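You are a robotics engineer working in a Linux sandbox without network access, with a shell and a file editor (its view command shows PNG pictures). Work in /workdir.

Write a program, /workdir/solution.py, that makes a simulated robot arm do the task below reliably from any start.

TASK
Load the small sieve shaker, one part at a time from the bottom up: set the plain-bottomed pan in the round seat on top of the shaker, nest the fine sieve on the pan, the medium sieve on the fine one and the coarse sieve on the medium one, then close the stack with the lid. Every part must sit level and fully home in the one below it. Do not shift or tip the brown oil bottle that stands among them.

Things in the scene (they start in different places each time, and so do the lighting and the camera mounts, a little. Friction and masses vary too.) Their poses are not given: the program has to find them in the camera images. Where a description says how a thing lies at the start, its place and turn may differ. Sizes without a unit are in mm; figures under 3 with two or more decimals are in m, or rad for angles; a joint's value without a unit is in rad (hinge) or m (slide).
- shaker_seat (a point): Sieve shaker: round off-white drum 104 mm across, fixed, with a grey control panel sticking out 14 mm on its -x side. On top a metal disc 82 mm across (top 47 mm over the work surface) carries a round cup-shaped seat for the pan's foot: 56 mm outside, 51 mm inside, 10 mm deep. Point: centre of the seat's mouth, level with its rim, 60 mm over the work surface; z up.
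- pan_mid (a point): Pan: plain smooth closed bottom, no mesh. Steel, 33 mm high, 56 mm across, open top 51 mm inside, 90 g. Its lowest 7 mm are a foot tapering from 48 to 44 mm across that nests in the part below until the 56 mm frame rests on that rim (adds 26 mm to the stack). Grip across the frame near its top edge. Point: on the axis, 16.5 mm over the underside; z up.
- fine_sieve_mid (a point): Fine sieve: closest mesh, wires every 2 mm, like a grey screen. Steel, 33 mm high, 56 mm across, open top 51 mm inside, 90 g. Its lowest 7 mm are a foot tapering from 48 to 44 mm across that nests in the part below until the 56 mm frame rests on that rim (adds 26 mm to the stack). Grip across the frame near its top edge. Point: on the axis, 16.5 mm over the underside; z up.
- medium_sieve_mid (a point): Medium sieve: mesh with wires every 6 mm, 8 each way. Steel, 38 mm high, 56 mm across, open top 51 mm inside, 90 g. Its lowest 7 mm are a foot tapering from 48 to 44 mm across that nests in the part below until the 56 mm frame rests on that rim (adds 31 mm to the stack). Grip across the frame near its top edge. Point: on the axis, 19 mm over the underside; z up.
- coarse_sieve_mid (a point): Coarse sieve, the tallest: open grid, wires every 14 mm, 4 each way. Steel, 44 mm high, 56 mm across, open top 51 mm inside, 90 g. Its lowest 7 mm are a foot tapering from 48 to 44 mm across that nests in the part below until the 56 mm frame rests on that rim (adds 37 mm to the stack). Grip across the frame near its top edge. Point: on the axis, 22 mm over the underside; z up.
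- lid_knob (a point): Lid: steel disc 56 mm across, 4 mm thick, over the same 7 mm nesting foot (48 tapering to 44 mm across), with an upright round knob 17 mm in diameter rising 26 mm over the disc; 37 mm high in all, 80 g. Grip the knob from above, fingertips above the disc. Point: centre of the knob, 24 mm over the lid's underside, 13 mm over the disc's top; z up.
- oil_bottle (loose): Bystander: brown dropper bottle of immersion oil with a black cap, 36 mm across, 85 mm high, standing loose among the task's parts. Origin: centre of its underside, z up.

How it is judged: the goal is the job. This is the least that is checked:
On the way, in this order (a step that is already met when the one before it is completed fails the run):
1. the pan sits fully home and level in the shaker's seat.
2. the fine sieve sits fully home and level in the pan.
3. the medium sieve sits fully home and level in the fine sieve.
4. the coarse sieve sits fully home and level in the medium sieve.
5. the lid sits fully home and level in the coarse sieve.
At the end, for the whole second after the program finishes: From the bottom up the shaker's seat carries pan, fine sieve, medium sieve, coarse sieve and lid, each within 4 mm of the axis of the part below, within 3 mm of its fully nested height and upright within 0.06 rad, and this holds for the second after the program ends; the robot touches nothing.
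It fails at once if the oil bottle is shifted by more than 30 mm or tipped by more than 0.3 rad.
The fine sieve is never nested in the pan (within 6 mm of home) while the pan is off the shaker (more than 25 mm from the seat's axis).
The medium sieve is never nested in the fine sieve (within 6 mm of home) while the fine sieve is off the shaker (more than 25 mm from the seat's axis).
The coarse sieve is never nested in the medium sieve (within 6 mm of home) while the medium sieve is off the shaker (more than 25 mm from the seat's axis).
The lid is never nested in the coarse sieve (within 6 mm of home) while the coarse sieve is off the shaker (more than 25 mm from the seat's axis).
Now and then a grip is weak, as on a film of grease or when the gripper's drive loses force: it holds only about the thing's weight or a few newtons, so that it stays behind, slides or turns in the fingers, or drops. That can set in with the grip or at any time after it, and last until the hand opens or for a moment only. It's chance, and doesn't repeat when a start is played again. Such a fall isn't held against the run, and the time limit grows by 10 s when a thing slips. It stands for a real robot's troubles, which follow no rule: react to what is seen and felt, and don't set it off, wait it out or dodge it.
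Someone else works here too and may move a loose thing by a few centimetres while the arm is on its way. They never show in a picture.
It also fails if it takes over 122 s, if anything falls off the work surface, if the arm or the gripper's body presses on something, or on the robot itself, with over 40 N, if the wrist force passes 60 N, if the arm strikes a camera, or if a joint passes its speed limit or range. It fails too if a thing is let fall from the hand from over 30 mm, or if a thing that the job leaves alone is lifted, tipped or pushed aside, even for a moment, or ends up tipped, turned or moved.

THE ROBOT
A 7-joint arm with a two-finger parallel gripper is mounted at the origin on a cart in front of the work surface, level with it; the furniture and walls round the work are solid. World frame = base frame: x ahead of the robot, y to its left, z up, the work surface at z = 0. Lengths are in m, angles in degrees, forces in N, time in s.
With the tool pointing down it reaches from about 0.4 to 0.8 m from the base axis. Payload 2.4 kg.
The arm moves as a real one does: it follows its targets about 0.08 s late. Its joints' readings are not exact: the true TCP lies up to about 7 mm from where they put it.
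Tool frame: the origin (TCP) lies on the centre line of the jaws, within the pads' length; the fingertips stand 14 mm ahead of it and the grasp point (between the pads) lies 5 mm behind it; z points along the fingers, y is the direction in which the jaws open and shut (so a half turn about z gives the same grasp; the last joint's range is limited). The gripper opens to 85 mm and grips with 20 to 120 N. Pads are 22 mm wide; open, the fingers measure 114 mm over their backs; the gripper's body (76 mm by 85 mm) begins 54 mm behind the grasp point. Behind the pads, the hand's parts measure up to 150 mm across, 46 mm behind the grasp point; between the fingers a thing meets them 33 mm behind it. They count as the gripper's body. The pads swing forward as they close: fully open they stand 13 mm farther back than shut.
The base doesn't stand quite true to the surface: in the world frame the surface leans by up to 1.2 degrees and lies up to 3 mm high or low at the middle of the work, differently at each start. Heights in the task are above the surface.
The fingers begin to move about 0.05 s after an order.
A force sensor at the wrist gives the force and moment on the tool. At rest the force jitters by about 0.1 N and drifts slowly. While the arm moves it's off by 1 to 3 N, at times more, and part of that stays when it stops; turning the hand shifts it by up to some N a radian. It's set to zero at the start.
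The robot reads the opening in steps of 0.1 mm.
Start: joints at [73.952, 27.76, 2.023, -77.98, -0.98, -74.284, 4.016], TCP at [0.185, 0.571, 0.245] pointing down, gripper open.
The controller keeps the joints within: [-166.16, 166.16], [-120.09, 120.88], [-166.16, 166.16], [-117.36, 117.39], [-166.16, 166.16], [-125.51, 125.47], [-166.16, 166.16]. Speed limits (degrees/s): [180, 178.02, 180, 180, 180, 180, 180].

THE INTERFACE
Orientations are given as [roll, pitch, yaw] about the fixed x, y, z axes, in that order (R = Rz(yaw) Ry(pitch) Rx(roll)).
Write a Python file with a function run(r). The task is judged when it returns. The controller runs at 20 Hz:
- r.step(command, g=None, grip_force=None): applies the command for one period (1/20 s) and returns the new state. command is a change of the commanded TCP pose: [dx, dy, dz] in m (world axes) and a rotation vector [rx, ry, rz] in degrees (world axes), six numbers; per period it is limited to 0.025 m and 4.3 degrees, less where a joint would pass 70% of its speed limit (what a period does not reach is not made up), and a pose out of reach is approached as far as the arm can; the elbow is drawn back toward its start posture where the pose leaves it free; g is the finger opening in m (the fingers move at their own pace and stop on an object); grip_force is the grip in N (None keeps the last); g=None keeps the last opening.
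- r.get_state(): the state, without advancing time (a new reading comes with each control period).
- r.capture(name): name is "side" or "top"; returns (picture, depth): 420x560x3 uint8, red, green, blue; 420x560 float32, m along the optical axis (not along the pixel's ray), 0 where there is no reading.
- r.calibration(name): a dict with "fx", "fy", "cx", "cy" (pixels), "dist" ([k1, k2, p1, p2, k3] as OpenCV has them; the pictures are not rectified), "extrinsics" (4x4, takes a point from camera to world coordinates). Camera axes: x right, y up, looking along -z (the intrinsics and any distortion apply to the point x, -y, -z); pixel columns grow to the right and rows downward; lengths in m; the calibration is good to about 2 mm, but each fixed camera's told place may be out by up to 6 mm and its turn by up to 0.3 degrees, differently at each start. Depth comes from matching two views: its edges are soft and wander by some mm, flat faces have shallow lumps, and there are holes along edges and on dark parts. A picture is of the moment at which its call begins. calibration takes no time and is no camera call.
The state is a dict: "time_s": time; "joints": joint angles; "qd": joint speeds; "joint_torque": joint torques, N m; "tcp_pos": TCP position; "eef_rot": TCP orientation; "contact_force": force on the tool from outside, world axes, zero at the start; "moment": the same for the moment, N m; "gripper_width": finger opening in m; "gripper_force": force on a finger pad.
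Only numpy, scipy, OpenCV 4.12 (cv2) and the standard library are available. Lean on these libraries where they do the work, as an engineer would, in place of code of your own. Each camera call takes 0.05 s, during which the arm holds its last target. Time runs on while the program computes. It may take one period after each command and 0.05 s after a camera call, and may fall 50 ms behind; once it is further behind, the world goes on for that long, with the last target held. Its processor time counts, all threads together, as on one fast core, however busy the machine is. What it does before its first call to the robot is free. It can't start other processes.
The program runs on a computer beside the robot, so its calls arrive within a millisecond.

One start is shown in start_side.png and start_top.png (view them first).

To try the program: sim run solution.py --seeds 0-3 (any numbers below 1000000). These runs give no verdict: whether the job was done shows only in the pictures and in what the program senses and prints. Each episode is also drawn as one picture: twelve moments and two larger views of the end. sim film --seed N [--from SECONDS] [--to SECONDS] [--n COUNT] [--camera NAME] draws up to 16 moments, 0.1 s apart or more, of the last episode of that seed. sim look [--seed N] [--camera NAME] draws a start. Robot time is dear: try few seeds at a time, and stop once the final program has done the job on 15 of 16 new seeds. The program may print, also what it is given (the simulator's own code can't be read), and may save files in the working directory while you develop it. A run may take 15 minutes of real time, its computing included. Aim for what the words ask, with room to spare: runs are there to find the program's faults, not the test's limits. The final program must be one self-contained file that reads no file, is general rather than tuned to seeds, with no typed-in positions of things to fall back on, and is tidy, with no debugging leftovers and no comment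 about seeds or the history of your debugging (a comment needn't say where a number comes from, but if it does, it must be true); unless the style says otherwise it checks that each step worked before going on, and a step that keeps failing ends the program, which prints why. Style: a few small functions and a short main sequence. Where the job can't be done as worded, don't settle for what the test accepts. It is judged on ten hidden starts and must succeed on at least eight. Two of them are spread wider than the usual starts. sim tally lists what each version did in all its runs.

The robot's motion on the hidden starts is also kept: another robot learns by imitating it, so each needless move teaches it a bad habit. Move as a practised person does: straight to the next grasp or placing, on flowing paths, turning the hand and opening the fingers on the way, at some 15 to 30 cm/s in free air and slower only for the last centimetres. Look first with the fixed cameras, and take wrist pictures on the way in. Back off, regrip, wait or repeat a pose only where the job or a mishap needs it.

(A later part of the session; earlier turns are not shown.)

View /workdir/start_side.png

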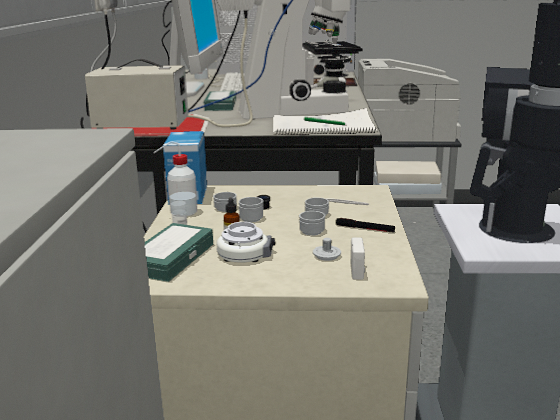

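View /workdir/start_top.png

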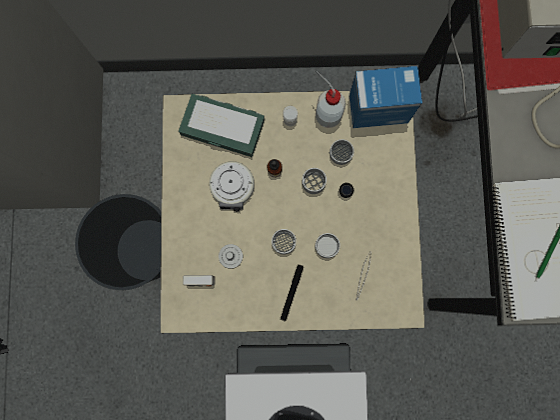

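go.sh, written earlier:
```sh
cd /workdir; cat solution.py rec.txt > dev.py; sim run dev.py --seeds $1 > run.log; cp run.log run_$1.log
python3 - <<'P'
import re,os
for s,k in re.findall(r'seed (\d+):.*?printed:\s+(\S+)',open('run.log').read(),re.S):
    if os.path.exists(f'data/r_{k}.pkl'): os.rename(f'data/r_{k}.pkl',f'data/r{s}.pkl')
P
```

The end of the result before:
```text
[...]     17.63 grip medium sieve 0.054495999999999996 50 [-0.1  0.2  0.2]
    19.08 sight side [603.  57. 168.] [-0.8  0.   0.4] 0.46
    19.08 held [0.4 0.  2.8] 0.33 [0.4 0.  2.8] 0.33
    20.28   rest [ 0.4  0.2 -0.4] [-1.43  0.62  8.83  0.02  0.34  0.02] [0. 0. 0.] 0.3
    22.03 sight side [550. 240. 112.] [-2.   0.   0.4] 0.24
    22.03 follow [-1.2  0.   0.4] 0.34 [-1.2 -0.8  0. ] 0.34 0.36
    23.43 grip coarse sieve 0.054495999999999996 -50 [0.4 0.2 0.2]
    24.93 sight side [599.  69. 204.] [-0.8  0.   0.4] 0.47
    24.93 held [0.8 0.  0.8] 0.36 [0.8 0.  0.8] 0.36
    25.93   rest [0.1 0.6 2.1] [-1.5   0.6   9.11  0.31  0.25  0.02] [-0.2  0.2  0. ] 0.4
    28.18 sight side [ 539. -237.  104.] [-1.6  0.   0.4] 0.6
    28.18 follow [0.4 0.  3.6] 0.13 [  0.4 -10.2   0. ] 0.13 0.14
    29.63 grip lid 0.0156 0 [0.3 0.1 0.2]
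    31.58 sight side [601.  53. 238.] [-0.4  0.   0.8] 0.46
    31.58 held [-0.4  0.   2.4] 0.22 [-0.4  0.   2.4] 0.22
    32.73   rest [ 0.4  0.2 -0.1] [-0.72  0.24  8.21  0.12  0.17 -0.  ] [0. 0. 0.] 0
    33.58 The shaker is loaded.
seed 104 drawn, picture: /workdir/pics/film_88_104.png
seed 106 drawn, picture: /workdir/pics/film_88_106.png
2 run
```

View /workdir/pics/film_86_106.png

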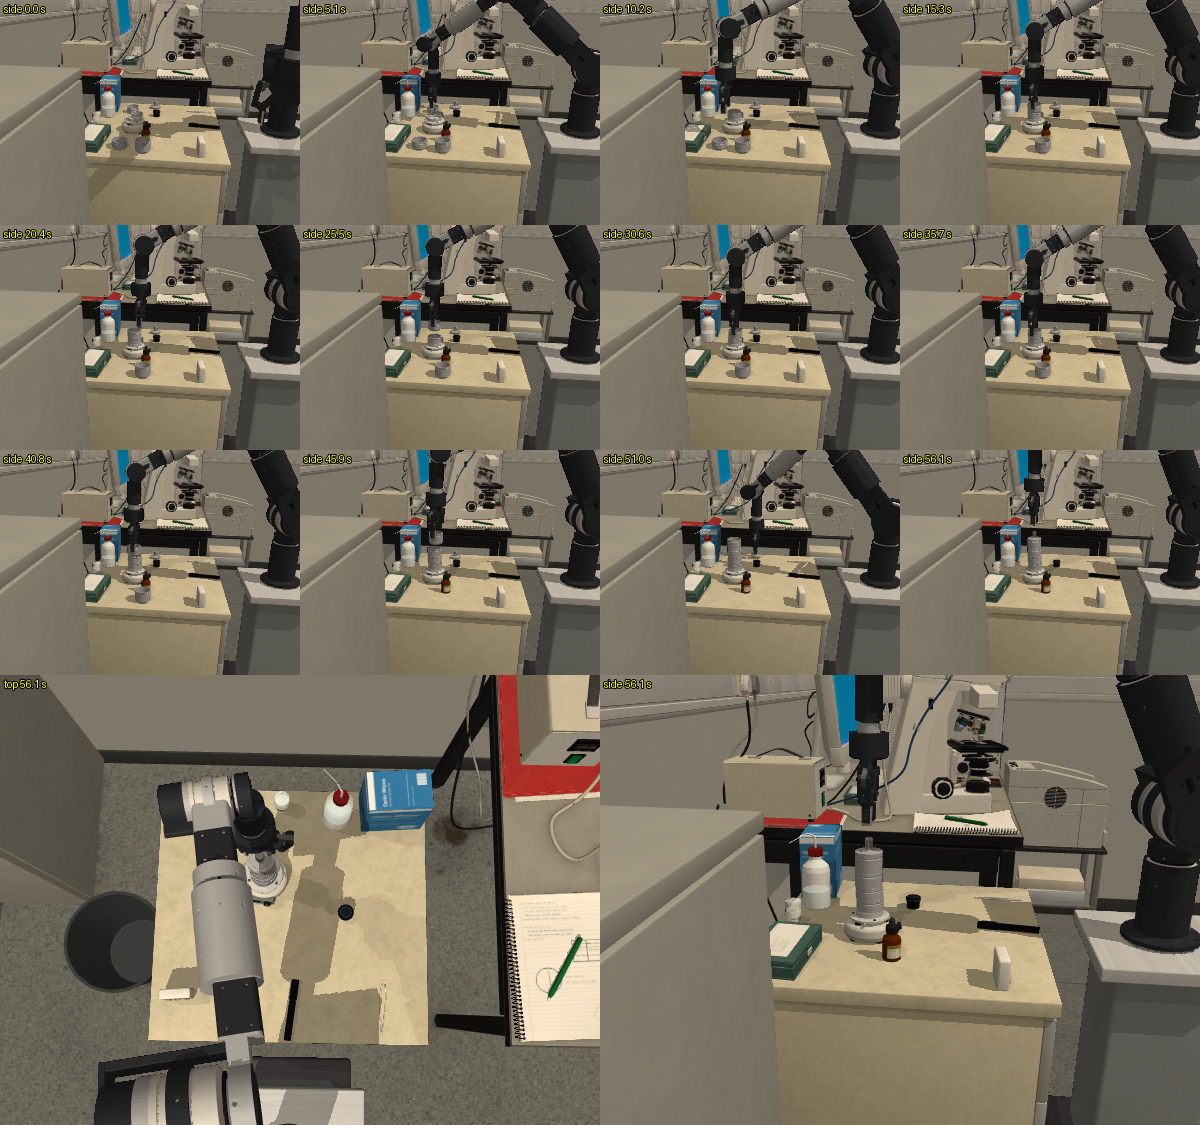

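```bash
cd /workdir; python3 - <<'E'
from p7 import *
for sd,t in {6:2.3,7:2.1,8:1.1,9:2.6,10:-.6,11:-.3,12:.2,13:-.1,14:.7,15:2.6,16:-.5,17:-.4,104:1.2,106:2.4}.items():
    a=Scene(R(pickle.load(open(f'data/r{sd}.pkl','rb'))));m,q=a.side.match([(a.side.arc(a.mouth,.02675),bright_line)],(X,Z),.002);print(sd,t,round(m[2]*1000,1),round(q,2))
s=open('dbg_solution.py').read()
def rep(a,b):
    global s
    assert a in s,a
    s=s.replace(a,b)
def sub(a,b,new):
    global s
    i=s.index(a);j=s.index(b,i);s=s[:i]+new+s[j:]
rep("self.mouth += .6 * trim * X","self.mouth += .7 * trim")
rep("""    if there > max(here, .11) + .05:
        return goal - shift
    return goal - trim * X if here > .15 and name != "lid" else goal
""","""    if there > max(here + .03, .17):
        return goal - shift
    if name == "lid":  # its thin edge shows its height, but not well its middle
        trim = trim * Z
    return goal - trim if here > .14 else goal
""")
sub("        if -miss[2] < FOOT / 2:","            del scene","""        if -miss[2] < HOME:
            # Along the side camera's line of sight the miss is the arm's; across it, the stack's.
            unseen = (scene.side.pos - goal) * miss[1] / (scene.side.pos - goal)[1]
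            arm.learn(unseen, Y[None], .0003)
            scene.mouth = scene.mouth - (miss - unseen) + (HEIGHT[name] - FOOT) * Z
""")
sub("        seen = nesting_point","    lower(arm, aim)\n    raise","""        sag = (nesting_point(arm, scene, name) - goal) * Z
        goal, aim, gap = goal + sag, aim + sag, -(miss + sag)[2]
        if gap > HOME:  # otherwise it was home, but had slid down in the fingers
            contact = np.cross(Z, load[3:]) - (SENSOR + GRIP[name][2]) * load[:3] * LEVEL
            aim = aim - .0035 * contact / norm(contact)
        start = FOOT + max(gap, .004)
""")
rep("GRIP_FORCE, TOUCH = 35, 5\n","GRIP_FORCE, TOUCH = 35, 5\nHOME = .004  # a part that rests lower than this over its nested height is not on the rim\n")
open('dbg_solution.py','w').write(s)
open('inj3.txt','w').write('''
_tick, _done = Arm.tick, {}
def tick(self, pose):
    n = self.held
    if n and n not in _done:
        base = self.tcp() - GRIP[n]; b = norm((base - self.scene.mouth) * LEVEL)
        if n in ("pan", "medium sieve", "lid") and b < .005 and base[2] < self.scene.mouth[2] + .001:
            _done[n] = 2; print("INJECT", n, base)
    keep = self.opening
    if n and _done.get(n, 0) > 0:
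        _done[n] -= 1; self.opening = WIDTH[n] + .001
    try: _tick(self, pose)
    finally: self.opening = keep
Arm.tick = tick
''')
E
bash go.sh 24 inj3.txt; grep -v "sight\|follow\| grip " run.log | cut -c1-200;  bash go.sh 25-29; grep -v "sight\|follow\| grip " run.log | cut -c1-200
```

```text
6 2.3 0.8 0.34
7 2.1 3.2 0.43
8 1.1 0.8 0.34
9 2.6 0.8 0.27
10 -0.6 -0.4 0.25
11 -0.3 -2.0 0.18
12 0.2 1.2 0.45
13 -0.1 -0.0 0.26
14 0.7 1.6 0.39
15 2.6 -0.0 0.41
16 -0.5 2.0 0.42
17 -0.4 -0.8 0.29
104 1.2 2.0 0.35
106 2.4 1.6 0.2
seed 24: ran (60.62 s, 0.12 s of it while the program computed)
  peaks (forces smoothed over 0.04 s; joint_speed as a share of its limit): {'wrist_N': 30.08, 'joint_speed': 0.3}; upsets: ['pan was moved 35 mm at 2.6 s']
  printed:
    0.333282
    4.11 moved (side)
    7.76 held [ 2.4  0.  -0.4] 0.27 [ 2.4  0.  -0.4] 0.27
    8.41 INJECT pan [0.4026 0.1115 0.0603]
    8.61   rest [0.6 0.3 4. ] [-4.22  1.76 36.16  0.49  0.55  0.03] [0. 0. 0.] 0
    9.11 held [ 3.6  0.  -3.6] 0.13 [ 3.6  0.  -6.4] 0.16
    9.96   rest [-2.1 -1.6  5. ] [ 0.92  1.02  7.54  0.11 -0.13  0.02] [0.1 0.  0. ] 0.3
    10.46 held [ 2.8  0.  -2. ] 0.15 [ 3.2  0.  -6.8] 0.19
    11.76   rest [-1.8 -1.4 -2.2] [-1.27  1.31 16.59  0.19  0.17 -0.  ] [0.4 0.1 0. ] 0
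    16.41 held [ 0.4  0.  -2. ] 0.25 [ 0.4  0.  -2. ] 0.25
    17.46   rest [0.1 0.3 1.2] [-2.41  0.86 18.86  0.12  0.45  0.  ] [0. 0. 0.] 0.3
    24.21 held [-0.4  0.  -0.4] 0.32 [-0.4  0.  -0.4] 0.32
    24.91 INJECT medium sieve [0.4036 0.1114 0.1116]
    25.11   rest [0.5 0.4 4.7] [-3.89  0.89 29.76  0.35  0.53 -0.  ] [0. 0. 0.] 0.7
    25.61 held [ 0.4  0.  -0.4] 0.13 [-0.  0. -6.] 0.13
    26.46   rest [-2.5 -1.9  5. ] [-1.16 -0.06  8.32  0.06  0.1  -0.01] [0. 0. 0.] 0.4
    26.96 held [-0.4  0.  -0.4] 0.13 [-0.4  0.  -0.4] 0.13
    27.51   rest [-5.1 -3.8 11.9] [-0.21 -1.07  9.86 -0.31  0.11  0.05] [0. 0. 0.] 1.0
    28.01 held [-0.   0.  -0.4] 0.11 [-0.4  0.  -5.2] 0.18
    29.31   rest [-3.1 -0.6 -0.6] [-0.9   0.53 15.85  0.22  0.15  0.  ] [0.1 0.  0. ] 0.3
    33.96 held [-2.   0.  -2.8] 0.28 [-2.   0.  -2.8] 0.28
    35.21   rest [ 0.3  0.3 -1.6] [-0.6   0.2  10.54 -0.05  0.14 -0.01] [0. 0. 0.] 0
    40.06 held [-0.4  0.  -1.6] 0.23 [-0.4  0.  -1.6] 0.23
    40.76 INJECT lid [0.4004 0.1115 0.1777]
    40.96   rest [0.6 0.4 4.7] [-1.14  0.28 18.69  0.06  0.16  0.02] [0. 0. 0.] 1.7
    41.46 held [-0.4  0.  -0.8] 0.12 [ 0.4  0.  -4. ] 0.13
    42.36   rest [-2.9  0.1  4.6] [-1.16 -0.31 16.04  0.01  0.16  0.01] [0. 0. 0.] 0.0
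    42.86 held [-0.   0.  -3.6] 0.14 [ 0.4  0.  -4. ] 0.14
    43.46   rest [-5.4 -2.2 11.3] [-0.34  0.05  5.64 -0.03  0.12 -0.01] [0. 0. 0.] 0.7
    43.96 held [-0.4  0.  -0. ] 0.14 [-0.   0.  -3.6] 0.16
    45.11   rest [-2.9  0.2  4.9] [-0.83 -0.03  7.21  0.04  0.08  0.  ] [0. 0. 0.] 0.3
    45.61 held [-0.8  0.  -0. ] 0.13 [ 0.4  0.  -4. ] 0.14
    46.41 lid: it keeps landing on the rim
    48.36 moved lid [ 0.0821  0.1944 -0.0002] 0.1066609
    51.41 lid: the fingers closed to 34 mm
    53.96 on stack? [-2.4  0.   0.8] 0.24000426
    57.31 held [-0.  0. -2.] 0.21 [-0.  0. -2.] 0.21
    58.36   rest [0.3 0.4 0.9] [-0.77 -0.07  9.84 -0.03  0.15 -0.01] [0. 0. 0.] 0
    59.21 The shaker is loaded.
seed 24 drawn, picture: /workdir/pics/film_89_24.png
1 run
seed 25: ran (40.72 s, 0.07 s of it while the program computed)
  peaks (forces smoothed over 0.04 s; joint_speed as a share of its limit): {'wrist_N': 12.34, 'joint_speed': 0.22}
  printed:
    0.354844
    7.87 held [-2.  0. -0.] 0.32 [-2.  0. -0.] 0.32
    8.82   rest [-0.9 -0.7  2.3] [-2.35  0.08 10.87  0.21  0.52 -0.01] [-0.7 -0.3  0. ] 0
    14.97 held [1.6 0.  1.6] 0.31 [1.6 0.  1.6] 0.31
    16.12   rest [ 0.3  0.2 -0.2] [-0.6   0.77  7.4   0.21  0.15  0.  ] [0. 0. 0.] 0
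    22.92 held [-2.8  0.  -2.4] 0.24 [-2.8  0.  -2.4] 0.24
    24.02   rest [0.4 0.5 0.2] [-1.18  1.06  8.5   0.32  0.21  0.01] [0.  0.3 0. ] 0.1
    29.22 held [1.6 0.  0.8] 0.14 [1.6 0.  0.8] 0.14
    30.42   rest [ 0.5  0.5 -0.6] [-0.76  1.04  7.61  0.32  0.11 -0.  ] [0. 0. 0.] 0
    37.37 held [1.2 0.  0.8] 0.15 [ 3.2  0.  -0. ] 0.15
    38.52   rest [ 0.3  0.2 -0.3] [-0.43  0.18  5.33  0.21  0.03 -0.  ] [0. 0. 0.] 0
    39.37 The shaker is loaded.
seed 26: ran (36.98 s, 0.07 s of it while the program computed)
  peaks (forces smoothed over 0.04 s; joint_speed as a share of its limit): {'wrist_N': 14.53, 'joint_speed': 0.26}
  printed:
    0.335312
    7.47 held [-1.6  0.   3.6] 0.25 [-2.   0.   4.8] 0.26
    8.07   rest [ 0.3 -0.2 10. ] [-1.69  0.58 11.02 -0.04  0.3  -0.02] [0. 0. 0.] 0
    8.57 held [-0.8  0.   2.4] 0.27 [-0.8  0.   2.4] 0.27
    10.07   rest [0.2 3.8 1.9] [-0.06  0.59  3.27  0.14 -0.01 -0.01] [0.  0.2 0. ] 2.8
    15.03 held [-0.4  0.   0.8] 0.35 [-0.4  0.   0.8] 0.35
    16.23   rest [ 0.2 -0.1 -0.4] [-1.37  0.65  9.31  0.18  0.22 -0.01] [0. 0. 0.] 0
    20.73 held [-1.6  0.  -0.8] 0.27 [-1.6  0.  -0.8] 0.27
    21.98   rest [ 0.2 -0.1 -1.1] [-1.2   0.6   7.17  0.12  0.22  0.  ] [0. 0. 0.] 0
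    27.23 held [-1.6  0.   0.8] 0.31 [-1.6  0.   0.8] 0.31
    28.23   rest [ 0.2 -0.2  2.5] [-0.98  0.22  8.79  0.13  0.29  0.01] [0. 0. 0.] 0.4
    33.52 held [-1.2  0.   1.2] 0.2 [-1.2  0.   1.2] 0.2
    34.77   rest [ 0.3 -0.1 -1. ] [ 0.09  0.44  5.    0.08  0.07 -0.  ] [0. 0. 0.] 0
    35.62 The shaker is loaded.
seed 27: ran (34.93 s, 0.13 s of it while the program computed)
  peaks (forces smoothed over 0.04 s; joint_speed as a share of its limit): {'wrist_N': 12.43, 'joint_speed': 0.25}; upsets: ['pan was moved 32 mm at 1.7 s']
  printed:
    0.322381
    2.97 moved (side)
    6.27 held [-2.8  0.   1.6] 0.24 [-2.8  0.   1.6] 0.24
    7.62   rest [0.6 0.3 0.2] [ 0.42 -0.31  4.59  0.07 -0.02  0.  ] [0. 0. 0.] 2.5
    12.67 held [ 1.2  0.  -2. ] 0.27 [ 1.2  0.  -2. ] 0.27
    13.87   rest [ 0.3  0.3 -1.2] [-1.31  0.56 10.53  0.13  0.28  0.  ] [0. 0. 0.] 0
    18.82 held [-1.2  0.   0.4] 0.31 [-1.2  0.   0.4] 0.31
    19.92   rest [0.2 0.3 0.8] [-1.26  0.03  7.14  0.15  0.19  0.01] [-0.2  0.   0. ] 0.1
    25.47 held [ 0.8  0.  -0.8] 0.36 [ 0.8  0.  -0.8] 0.36
    26.52   rest [0.2 0.4 0.9] [-0.41  0.26  6.48  0.08  0.1  -0.01] [0. 0. 0.] 0
    31.57 held [-0.4  0.   2. ] 0.21 [-0.4  0.   2. ] 0.21
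    32.67   rest [0.4 0.3 0.8] [-0.67  0.22  9.1   0.14  0.16  0.01] [0. 0. 0.] 0.3
    33.52 The shaker is loaded.
seed 28: ran (33.35 s, 0.05 s of it while the program computed)
  peaks (forces smoothed over 0.04 s; joint_speed as a share of its limit): {'wrist_N': 13.04, 'joint_speed': 0.51}
  printed:
    0.308339
    6.10 held [-0.  0. -0.] 0.29 [-0.  0. -0.] 0.29
    7.20   rest [ 0.  -0.1 -0.1] [-0.89  0.18  6.48  0.18  0.17  0.02] [0. 0. 0.] 0.0
    12.05 held [-0.   0.   0.4] 0.4 [-0.   0.   0.4] 0.4
    13.10   rest [ 0.  -0.   0.4] [-1.19  0.79  7.55  0.2   0.21 -0.02] [0. 0. 0.] 0
    18.40 held [-0.4  0.   0.8] 0.34 [-0.4  0.   0.8] 0.34
    19.50   rest [ 0.  -0.  -0.1] [-0.95  0.15  5.51  0.26  0.12  0.01] [0. 0. 0.] 0
    24.15 held [-1.6  0.   1.6] 0.28 [-1.6  0.   1.6] 0.28
    25.25   rest [ 0.1  0.  -0. ] [-0.7   0.81  6.57  0.3   0.11 -0.  ] [0. 0. 0.] 0
    30.10 held [1.6 0.  1.6] 0.15 [1.6 0.  1.6] 0.15
    31.15   rest [ 0.  -0.   0.5] [-0.34  0.46  5.89  0.11  0.05  0.01] [0. 0. 0.] 0
    32.00 The shaker is loaded.
seed 29: ran (34.87 s, 0.07 s of it while the program computed)
  peaks (forces smoothed over 0.04 s; joint_speed as a share of its limit): {'wrist_N': 11.77, 'joint_speed': 0.48}
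  printed:
    0.350416
    6.47 held [-0.8  0.   1.6] 0.36 [-0.8  0.   1.6] 0.36
    7.52   rest [ 0.1 -0.1  1.7] [-1.51  0.97 11.4   0.37  0.25  0.01] [0. 0. 0.] 0.3
    12.22 held [-2.4  0.  -0. ] 0.36 [-2.4  0.  -0. ] 0.36
    13.47   rest [ 0.2 -0.1 -0.9] [-1.29  1.18 12.86  0.39  0.21 -0.  ] [0. 0. 0.] 0.2
    18.67 held [-0.4  0.   0.4] 0.25 [-0.4  0.   0.4] 0.25
    19.77   rest [ 0.  -0.3  0.5] [-0.6   0.51  7.24  0.1   0.17 -0.  ] [0. 0. 0.] 0
    25.52 held [-1.2  0.   0.4] 0.25 [-1.2  0.   0.4] 0.25
    26.77   rest [ 0.1  0.  -1.2] [-0.29  0.96  6.84  0.31  0.07 -0.  ] [0. 0. 0.] 0
    31.52 held [ 1.6  0.  -0. ] 0.19 [ 1.6  0.  -0. ] 0.19
    32.67   rest [ 0.3 -0.1  0.5] [-0.77  1.04  8.18  0.23  0.16  0.  ] [0.  0.1 0. ] 0.1
    33.52 The shaker is loaded.
seed 25 drawn, picture: /workdir/pics/film_94_25.png
seed 26 drawn, picture: /workdir/pics/film_94_26.png
seed 27 drawn, picture: /workdir/pics/film_94_27.png
seed 28 drawn, picture: /workdir/pics/film_94_28.png
seed 29 drawn, picture: /workdir/pics/film_94_29.png
5 run
```

```bash
cd /workdir; python3 - <<'E'
s=open('dbg_solution.py').read()
def rep(a,b):
    global s
    assert a in s,a
    s=s.replace(a,b)
def sub(a,b,new):
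    global s
    i=s.index(a);j=s.index(b,i);s=s[:i]+new+s[j:]
sub('        """Low circles that',"    def find_parts",'''        """Low circles that are clear, or faint but with the lid's knob and outline."""
        low = [(spot, clarity) for spot, clarity in circles(self.top, self.middle) if -.015 < self.height(spot) < .034]
        return [spot for spot, clarity in low
                if clarity > .52 or (self.height(spot) > .012 and self.centre("lid", spot)[1] > .17)]

''')
rep("if names[i] == lost or (gaps[i, j] < .07 and score > .2):","if score > .17 and (names[i] == lost or gaps[i, j] < .07):")
rep("max(here + .03, .17)","max(here + .02, .16)")
rep("arm.move([arm.tcp() + .012 * Z], SLOW)\n        arm.arrive(5)","arm.move([arm.tcp() + .024 * Z], SLOW)\n        arm.arrive(6)")
rep("        shift, score = scene.side.match(scene.side.outline(SHAPE[name], home)","        _, score = scene.side.match(scene.side.outline(SHAPE[name], home)")
rep('"on stack?", shift * 1000,','"on stack?",')
open('dbg_solution.py','w').write(s)
E
cp solution.py v2s.py; sed '/#DBG/d' dbg_solution.py > solution.py; python3 - <<'E'
from p7 import *
import v2s
q=[];e=0
for sd in range(48):
    r=R(pickle.load(open(f'data/s{sd}.pkl','rb')));a=Scene(r);b=v2s.Scene(r);e=max(e,*[norm(a.where[n]-b.where[n]) for n in HEIGHT]);q.append(a.centre('lid',a.where['lid']+.011*Z)[1]*100)
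print(e,np.sort(q)[:8])
d=pickle.load(open('data/r24.pkl','rb'));r=R(d);a=Scene(r);k,c,s=min((e for e in d['log'] if e[0]=='top'),key=lambda e:abs(e[2]['time_s']-48.3));r.f['top']=c;a.where={'lid':a.where['lid']};print(a.refresh(s['tcp_pos'],'lid'))
E
sim run solution.py --seeds 200-215 | tee f2.log | cut -c1-250 | sed 's/(forces.*limit)//'
```

```text
0 [19.2 22.3 23.  23.2 23.3 23.5 24.2 24.2]
[]
seed 200: ran (34.67 s, 0.07 s of it while the program computed)
  peaks : {'wrist_N': 18.45, 'joint_speed': 0.28}
  printed:
    The shaker is loaded.
seed 201: ran (25.85 s, 0.05 s of it while the program computed)
  peaks : {'wrist_N': 16.73, 'joint_speed': 0.21}
  printed:
    coarse sieve: the fingers closed to 15 mm
    Stopped: the coarse sieve stands neither on the work surface nor on the stack
seed 202: ran (35.1 s)
  peaks : {'wrist_N': 14.35, 'joint_speed': 0.25}
  printed:
    The shaker is loaded.
seed 203: ran (33.05 s, 0.05 s of it while the program computed)
  peaks : {'wrist_N': 13.75, 'joint_speed': 0.25}; upsets: ['pan was moved 23 mm at 1.6 s']
  printed:
    The shaker is loaded.
seed 204: ran (34.65 s)
  peaks : {'wrist_N': 12.82, 'joint_speed': 0.2}
  printed:
    The shaker is loaded.
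seed 205: ran (35.86 s, 0.06 s of it while the program computed)
  peaks : {'wrist_N': 17.43, 'joint_speed': 0.44}; upsets: ['pan was moved 21 mm at 3.1 s']
  printed:
    The shaker is loaded.
seed 206: ran (36.0 s)
  peaks : {'wrist_N': 16.18, 'joint_speed': 0.5}; upsets: ['pan was moved 22 mm at 2.1 s']
  printed:
    The shaker is loaded.
seed 207: ran (33.56 s, 0.06 s of it while the program computed)
  peaks : {'wrist_N': 15.36, 'joint_speed': 0.28}; upsets: ['pan was moved 16 mm at 1.5 s']
  printed:
    The shaker is loaded.
seed 208: ran (35.07 s, 0.07 s of it while the program computed)
  peaks : {'wrist_N': 13.42, 'joint_speed': 0.25}
  printed:
    The shaker is loaded.
seed 209: ran (35.16 s, 0.06 s of it while the program computed)
  peaks : {'wrist_N': 16.72, 'joint_speed': 0.23}
  printed:
    The shaker is loaded.
seed 210: ran (34.06 s, 0.06 s of it while the program computed)
  peaks : {'wrist_N': 14.84, 'joint_speed': 0.36}; upsets: ['pan was moved 23 mm at 2.8 s']
  printed:
    The shaker is loaded.
seed 211: ran (35.53 s, 0.07 s of it while the program computed)
  peaks : {'wrist_N': 17.43, 'joint_speed': 0.29}; upsets: ['pan was moved 22 mm at 1.5 s']
  printed:
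    The shaker is loaded.
seed 212: ran (39.4 s, 0.05 s of it while the program computed)
  peaks : {'wrist_N': 10.44, 'joint_speed': 0.4}
  printed:
    fine sieve: the fingers closed to 0 mm
    fine sieve: the fingers closed to 0 mm
    fine sieve: the fingers closed to 0 mm
    fine sieve: the fingers closed to 0 mm
    Stopped: the fine sieve could not be stacked in four tries
seed 213: ran (34.31 s, 0.06 s of it while the program computed)
  peaks : {'wrist_N': 16.07, 'joint_speed': 0.25}
  printed:
    The shaker is loaded.
seed 214: ran (38.71 s, 0.06 s of it while the program computed)
  peaks : {'wrist_N': 28.08, 'joint_speed': 0.48}; upsets: ['pan was moved 24 mm at 2.4 s']
  printed:
    The shaker is loaded.
seed 215: ran (36.45 s)
  peaks : {'wrist_N': 15.46, 'joint_speed': 0.45}; upsets: ['pan was moved 25 mm at 3.2 s']
  printed:
    The shaker is loaded.
seed 200 drawn, picture: /workdir/pics/film_110_200.png
seed 201 drawn, picture: /workdir/pics/film_110_201.png
seed 202 drawn, picture: /workdir/pics/film_110_202.png
seed 203 drawn, picture: /workdir/pics/film_110_203.png
seed 204 drawn, picture: /workdir/pics/film_110_204.png
seed 205 drawn, picture: /workdir/pics/film_110_205.png
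seed 206 drawn, picture: /workdir/pics/film_110_206.png
seed 207 drawn, picture: /workdir/pics/film_110_207.png
seed 208 drawn, picture: /workdir/pics/film_110_208.png
seed 209 drawn, picture: /workdir/pics/film_110_209.png
seed 210 drawn, picture: /workdir/pics/film_110_210.png
seed 211 drawn, picture: /workdir/pics/film_110_211.png
seed 212 drawn, picture: /workdir/pics/film_110_212.png
seed 213 drawn, picture: /workdir/pics/film_110_213.png
seed 214 drawn, picture: /workdir/pics/film_110_214.png
seed 215 drawn, picture: /workdir/pics/film_110_215.png
16 run
```

```bash
cd /workdir; sim run grab.py --seeds 200-295 > grab.log; python3 ren.py grab.log; ls data/s2??.pkl | wc -l; sed -i 's/;a=Scene(R(d));c=a.side/\n    try: a=Scene(R(d));c=a.side\n    except Mishap as e: print(sd,e);rows.append(np.zeros((100,600,3),np.uint8));continue/' p9.py; python3 p9.py 248; cp a.png b.png; python3 p9.py 200; python3 - <<'E'
from p7 import *
for sd in 201,212:
    a=Scene(R(pickle.load(open(f'data/s{sd}.pkl','rb'))));print(sd)
    for s,c in circles(a.top,a.middle): print('  ',s*1000,round(c,2),{k:round(float(v),3) for k,v in floor_traits(a.top,s).items()},round(a.height(s),3),round(a.centre('lid',s)[1],2),round(a.centre('pan',s)[1],2),[n for n in a.where if norm((a.where[n]-s)[:2])<.02])
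E
```

View /workdir/a.png

```text
96
257 medium sieve [-6.8  0.  -0. ] 0.24511176
259 lid [-4.  0. -0.] 0.19831808
277 only 4 of the five parts are in view
283 the shaker is not in view
291 medium sieve [-4.   0.   1.6] 0.17050809
[[-0.4 -0.  -0.4 -0.  -0.2]
 [ 0.   0.   0.   0.   0. ]
 [-0.   0.2 -0.   0.4  0.6]] [[0.6 0.6 0.6 0.6 0.9]
 [0.  0.  0.  0.  0. ]
 [0.6 0.9 0.6 1.2 1.2]]
207 lid [-0.4  0.  -6.8] 0.16469899
211 coarse sieve [-3.2  0.  -7.6] 0.15037286
213 coarse sieve [-0.8  0.   4.8] 0.18262085
218 coarse sieve [1.2 0.  4.8] 0.15331134
234 the shaker is not in view
243 coarse sieve [-0.4  0.   7.2] 0.16002694
[[-0.  -0.  -0.  -0.4 -0. ]
 [ 0.   0.   0.   0.   0. ]
 [-0.  -0.  -0.  -0.   0.4]] [[0.6 1.2 0.6 0.6 1.2]
 [0.  0.  0.  0.  0. ]
 [0.6 1.2 1.2 1.2 1.2]]
201
   [ 570.5 -228.    33. ] 0.8 {'plain': 6.722, 'screen': -5.511, 'grid': 0.072} 0.005 0.22 0.52 ['lid']
   [598.5  24.   33. ] 0.79 {'plain': 10.644, 'screen': -5.215, 'grid': 0.0} 0.007 0.27 0.38 ['pan']
   [ 388.5 -172.    33. ] 0.75 {'plain': 7.49, 'screen': -4.798, 'grid': 0.007} 0.003 0.21 0.61 ['fine sieve']
   [484.5 116.   33. ] 0.68 {'plain': 6.769, 'screen': -5.586, 'grid': 0.014} 0.004 0.21 0.47 ['medium sieve']
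   [494.5 -66.   33. ] 0.63 {'plain': 10.376, 'screen': -5.181, 'grid': 0.04} 0.05 0.09 0.18 []
   [576.5 212.   33. ] 0.55 {'plain': 7.746, 'screen': -5.204, 'grid': 0.078} 0.0 0.25 0.11 ['coarse sieve']
   [712.5 -38.   33. ] 0.43 {'plain': 8.704, 'screen': -4.935, 'grid': 0.007} 0.087 0.1 0.18 []
   [ 758.5 -266.    33. ] 0.42 {'plain': 9.562, 'screen': -4.739, 'grid': 0.001} 0.153 0.15 0.13 []
212
   [ 525.7 -218.4   33. ] 0.81 {'plain': 6.87, 'screen': -5.055, 'grid': 0.068} 0.002 0.17 0.37 ['coarse sieve']
   [577.7 119.6  33. ] 0.8 {'plain': 8.306, 'screen': -4.606, 'grid': 0.005} 0.013 0.19 0.46 ['fine sieve']
   [573.7 -76.4  33. ] 0.77 {'plain': 9.802, 'screen': -5.011, 'grid': 0.002} 0.004 0.23 0.35 ['pan']
   [467.7 -30.4  33. ] 0.76 {'plain': 6.772, 'screen': -5.195, 'grid': 0.017} -0.0 0.18 0.46 ['medium sieve']
   [675.7 -70.4  33. ] 0.59 {'plain': 7.867, 'screen': -4.929, 'grid': 0.05} 0.017 0.26 0.13 ['lid']
   [539.7 219.6  33. ] 0.57 {'plain': 9.549, 'screen': -5.104, 'grid': 0.041} 0.044 0.08 0.18 []
   [671.7  41.6  33. ] 0.45 {'plain': 8.701, 'screen': -5.074, 'grid': 0.025} 0.048 0.12 0.13 []
   [ 745.7 -276.4   33. ] 0.44 {'plain': 9.538, 'screen': -4.67, 'grid': 0.001} 0.154 0.17 0.09 []
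```

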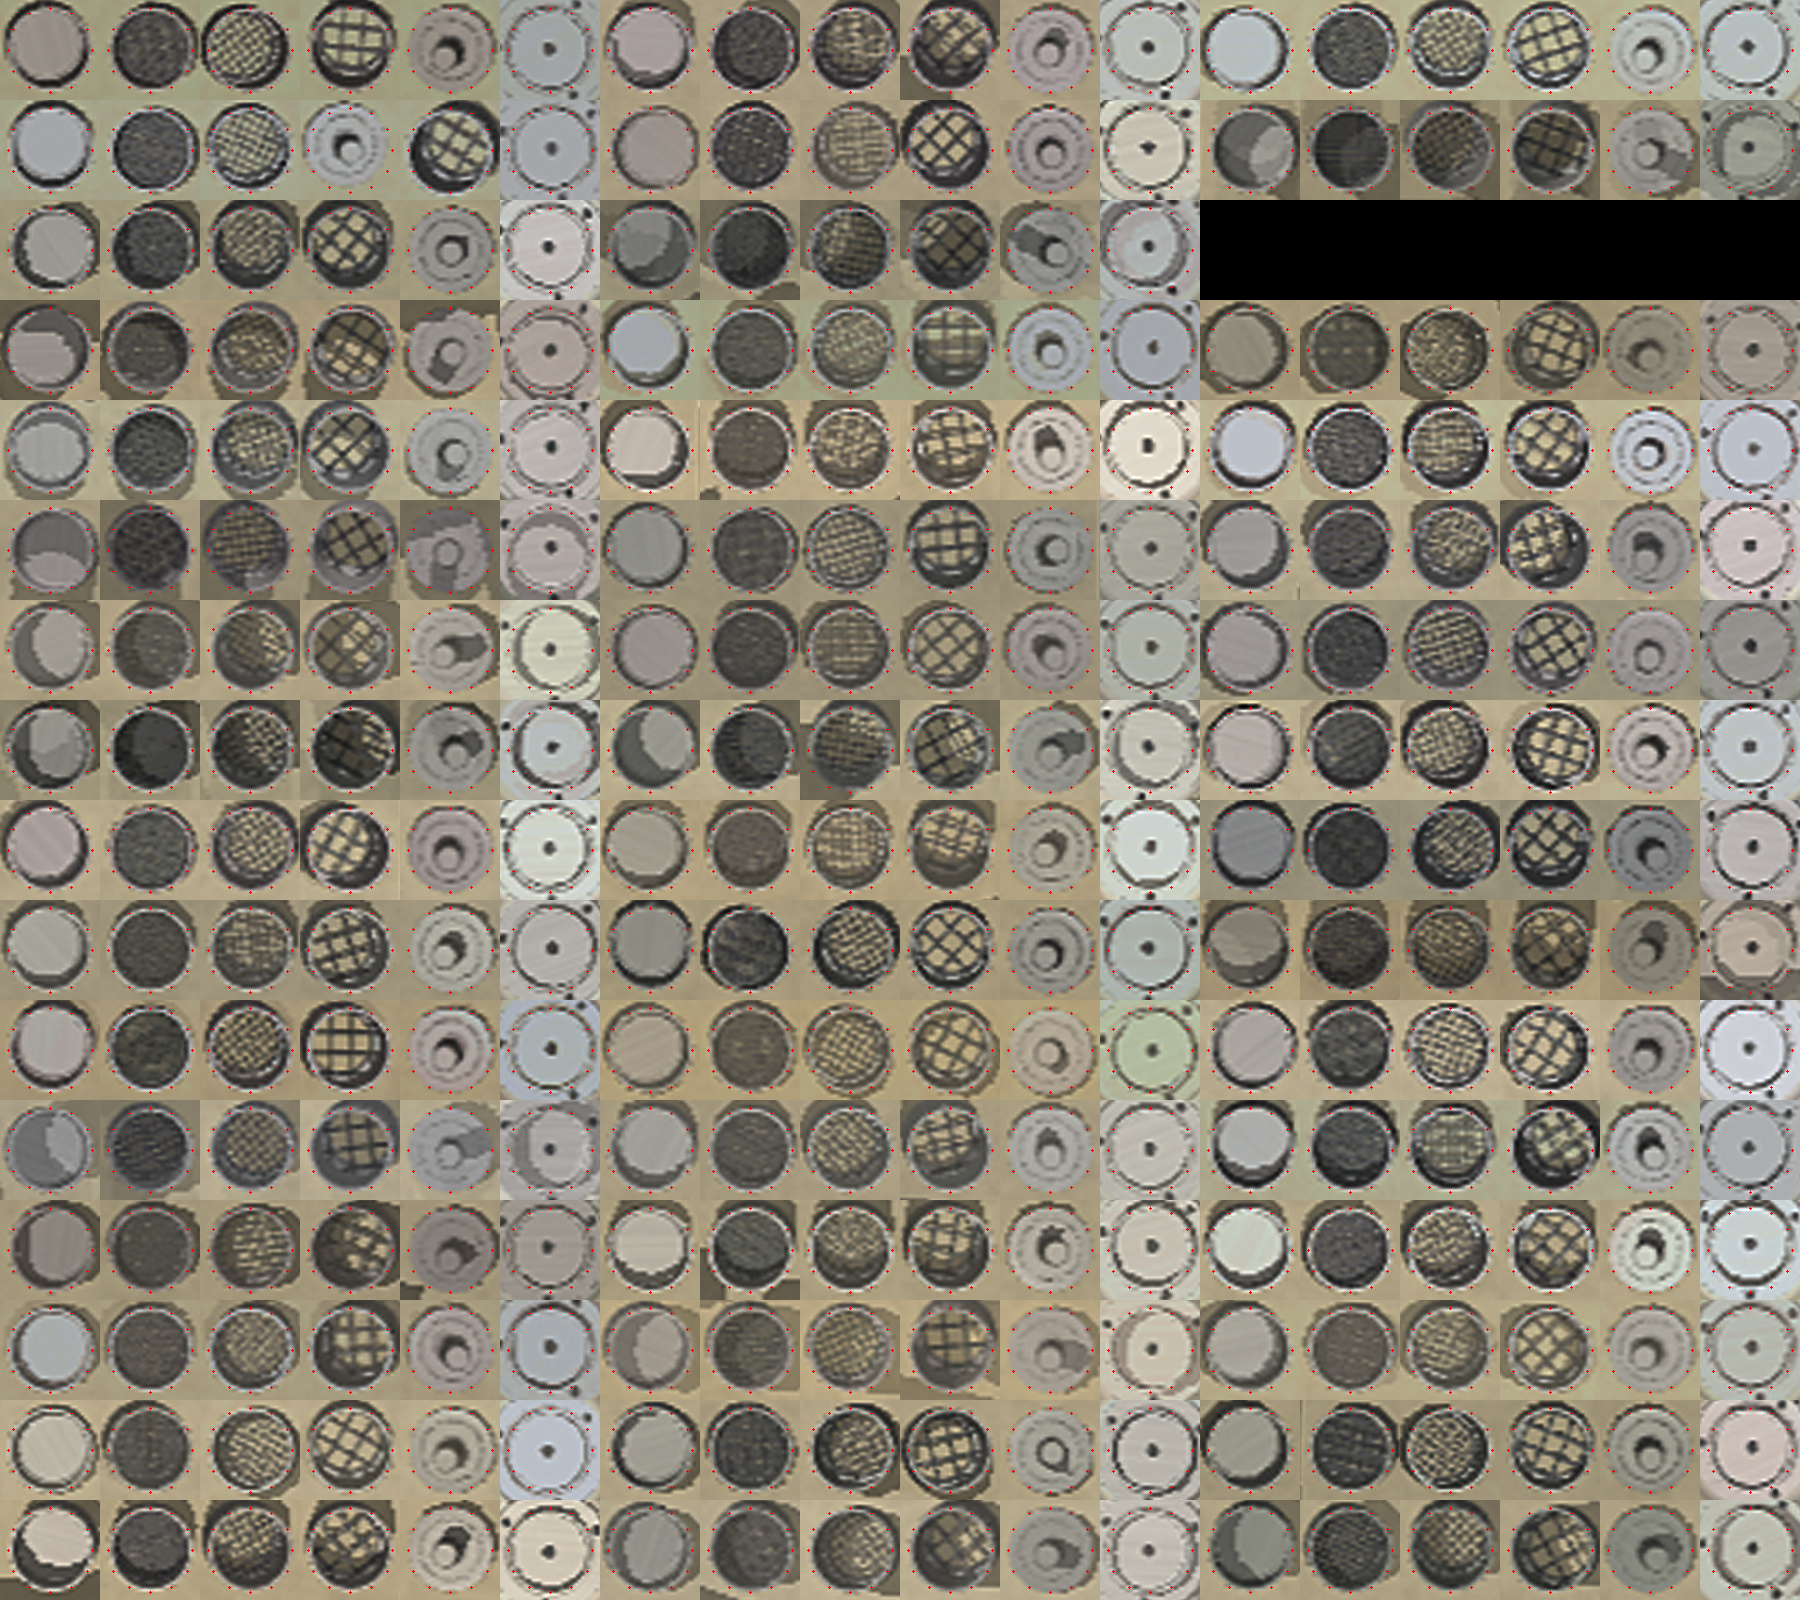

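```bash
cd /workdir; python3 - <<'E'
from p7 import *
class A(Scene):
    def find_seat(s):
        for p,c in circles(s.top,s.middle): print('  ',p*1000,round(c,2),round(s.height(p),3),[round(float(s.centre(n,p)[1]),2) for n in('lid','pan','shaker')],s.heights(p,.032)[::4]*1000)
        raise Mishap
for sd in 234,277,283:
    print(sd)
    try:A(R(pickle.load(open(f'data/s{sd}.pkl','rb'))))
    except Mishap:pass
E
bash go.sh 212; cut -c1-200 run.log | head -50; python3 sh.py 212 0 21
```

View /workdir/a.png

```text
234
   [465.  239.8  33. ] 0.76 0.005 [0.16, 0.56, 0.28] [ 7.3 13.1  8.7  7.5 15.3 14.3 13.2  3.  -0.7  7.3]
   [565.   43.8  33. ] 0.74 0.009 [0.22, 0.43, 0.16] [10.2  4.8 -0.9  1.7  5.   1.9  8.1  3.8  6.  10.2]
   [545.  -40.2  33. ] 0.74 0.008 [0.17, 0.54, 0.17] [ 1.9 -0.1  0.7  0.1  2.6 10.7 10.   6.4 11.7  1.9]
   [ 629.  -252.2   33. ] 0.73 0.005 [0.15, 0.43, 0.39] [13.8 15.5  9.4 10.  15.9 16.   9.7  9.  16.  13.8]
   [ 403.  -180.2   33. ] 0.55 0.022 [0.26, 0.1, 0.35] [-0.4  0.2 -2.6  0.6  3.1  0.5  6.5  8.5  1.7 -0.4]
   [643.  139.8  33. ] 0.54 0.054 [0.12, 0.23, 0.67] [16.2 28.9 49.5 51.9 50.2 52.6 51.  44.1 27.1 16.2]
   [ 775.  -290.2   33. ] 0.47 0.155 [0.17, 0.11, 0.05] [154.8 156.9 153.3 154.9 155.2 137.8 144.4   nan   nan 154.8]
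277
   [589.8   5.3  33. ] 0.75 0.007 [0.18, 0.55, 0.26] [ 1.1 -0.6 -0.8  3.9  9.1 10.4  5.7 -1.6  1.3  1.1]
   [687.8 -74.7  33. ] 0.74 0.007 [0.23, 0.37, 0.02] [ 9.5  2.6  3.5  6.6  1.8  8.6  5.8  9.  10.1  9.5]
   [ 451.8 -222.7   33. ] 0.74 0.004 [0.21, 0.4, 0.35] [11.9  7.1 14.6 11.5 12.2  7.9 12.5  3.6  6.9 11.9]
   [559.8 215.3  33. ] 0.64 0.047 [0.13, 0.25, 0.59] [47.2 48.5 53.6 55.7 50.6 51.2 48.2 43.6 46.5 47.2]
   [613.8  99.3  33. ] 0.54 0.019 [0.24, 0.08, 0.4] [-2.6 -1.4  1.   2.2 -1.6 -0.8 -0.4  2.9  6.8 -2.6]
   [ 441.8 -100.7   33. ] 0.52 0.006 [0.17, 0.45, 0.18] [ 9.3  9.1  7.1 11.7  5.3  3.7  8.9 10.9 10.   9.3]
   [ 793.8 -284.7   33. ] 0.42 0.15 [0.15, 0.09, 0.05] [150.8 153.4 151.  150.2 151.6 137.    nan   nan   nan 150.8]
   [ 639.8 -220.7   33. ] 0.42 0.091 [0.11, 0.15, 0.1] [127.  100.2  11.5  11.4   9.9   4.1  10.3   5.8  97.7 127. ]
283
   [ 493.3 -219.4   33. ] 0.74 0.009 [0.19, 0.51, 0.28] [12.9  4.6  5.7  6.   8.9  5.3  3.8 -0.   8.9 12.9]
   [ 557.3 -105.4   33. ] 0.73 0.003 [0.19, 0.37, 0.39] [11.4  5.6  3.3  7.6 13.9  6.9  8.8  7.6 18.1 11.4]
   [645.3 244.6  33. ] 0.73 0.011 [0.24, 0.29, 0.1] [ 5.7  5.1  5.1  6.3  5.2 10.7  9.4  3.6  2.5  5.7]
   [469.3 114.6  33. ] 0.69 -0.0 [0.21, 0.4, 0.1] [15.9  7.1  4.3  1.   2.7  1.8  1.8  4.2 13.  15.9]
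   [ 611.3 -229.4   33. ] 0.57 0.024 [0.27, 0.06, 0.34] [ 2.5  1.7  1.2  1.6  5.2 10.   5.5  6.1  3.4  2.5]
   [575.3  12.6  33. ] 0.5 0.047 [0.09, 0.21, 0.73] [17.5 16.6 33.8 47.9 49.6 50.3 49.4 48.9 28.4 17.5]
   [ 791.3 -281.4   33. ] 0.44 0.153 [0.16, 0.13, 0.05] [  nan 151.4 148.7 151.1 151.6 128.4   nan   nan   nan   nan]
   [725.3 -79.4  33. ] 0.41 0.09 [0.09, 0.07, 0.06] [130.6 106.8  14.9   2.6  -1.3  -0.7   7.9  22.6  97.5 130.6]
seed 212: ran (39.45 s, 0.05 s of it while the program computed)
  peaks (forces smoothed over 0.04 s; joint_speed as a share of its limit): {'wrist_N': 10.94, 'joint_speed': 0.43}
  printed:
    0.300006
    2.00 sight top [399. 217. 181.] [ 1.6 -0.4  0. ] 0.44
    3.55 sight side [575. -80.  97.] [-0.4  0.   3.2] 0.42
    3.55 follow [-0.  0. -0.] 0.33 [0.  0.4 0. ] 0.33 0.31
    5.00 grip pan 0.054599999999999996 0 [ 0.1 -0.1  0.1]
    6.95 sight side [538. 220. 117.] [2.4 0.  0. ] 0.25
    6.95 held [0.8 0.  3.6] 0.2 [1.2 0.  4.8] 0.25
    7.50   rest [ 0.3  0.  10.7] [-1.23 -0.31  7.22 -0.14  0.16 -0.02] [0. 0. 0.] 0
    8.15 sight side [538. 220. 109.] [ 1.2  0.  -0.4] 0.25
    8.15 held [1.6 0.  3.2] 0.21 [1.6 0.  3.2] 0.21
    9.50   rest [-1.8  3.1  2.1] [-1.14  0.55 10.01 -0.06  0.18 -0.03] [0. 0. 0.] 0.0
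    9.90 sight top [535. 220.  76.] [ 0.  -1.6  0. ] 0.41
    11.05 sight side [580. 117.  97.] [0.4 0.  0.8] 0.28
    11.05 follow [-0.   0.  -1.2] 0.14 [-30.4 -21.    0. ] 0.24 0.07
    11.05 moved (side)
    14.40 grip fine sieve 0.0 40 [0.1 0.1 0.6]
    14.40 fine sieve: the fingers closed to 0 mm
    17.20 moved fine sieve [0.0316 0.0242 0.    ] 0.4628709
    17.85 sight top [423. 207. 149.] [ 0.  -0.4  0. ] 0.32
    18.85 sight side [581. 121.  96.] [0.8 0.  0.8] 0.27
    18.85 follow [-0.8  0.  -0.4] 0.16 [-31.8 -24.4   0. ] 0.23 0.07
    18.85 moved (side)
    22.30 grip fine sieve 0.0 50 [0.2 0.1 0.6]
    22.30 fine sieve: the fingers closed to 0 mm
    25.10 moved fine sieve [0.0318 0.0248 0.    ] 0.47040382
    25.75 sight top [424. 207. 149.] [-0.4  1.2  0. ] 0.32
    26.75 sight side [581. 121.  96.] [0.8 0.  0. ] 0.27
    26.75 follow [-0.8  0.  -0. ] 0.15 [-31.8 -25.2   0. ] 0.24 0.06
    26.75 moved (side)
    30.20 grip fine sieve 0.0 40 [0.1 0.1 0.6]
    30.20 fine sieve: the fingers closed to 0 mm
    33.00 moved fine sieve [0.0318 0.0252 0.    ] 0.46881184
    33.65 sight top [424. 207. 149.] [-0.4  1.6  0. ] 0.32
    34.65 sight side [581. 121.  96.] [0.8 0.  0. ] 0.26
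    34.65 follow [-1.2  0.  -0. ] 0.16 [-32.2 -24.4   0. ] 0.24 0.08
    34.65 moved (side)
    38.10 grip fine sieve 0.0 40 [0.1 0.1 0.6]
    38.10 fine sieve: the fingers closed to 0 mm
    38.10 Stopped: the fine sieve could not be stacked in four tries
seed 212 drawn, picture: /workdir/pics/film_207_212.png
1 run
```

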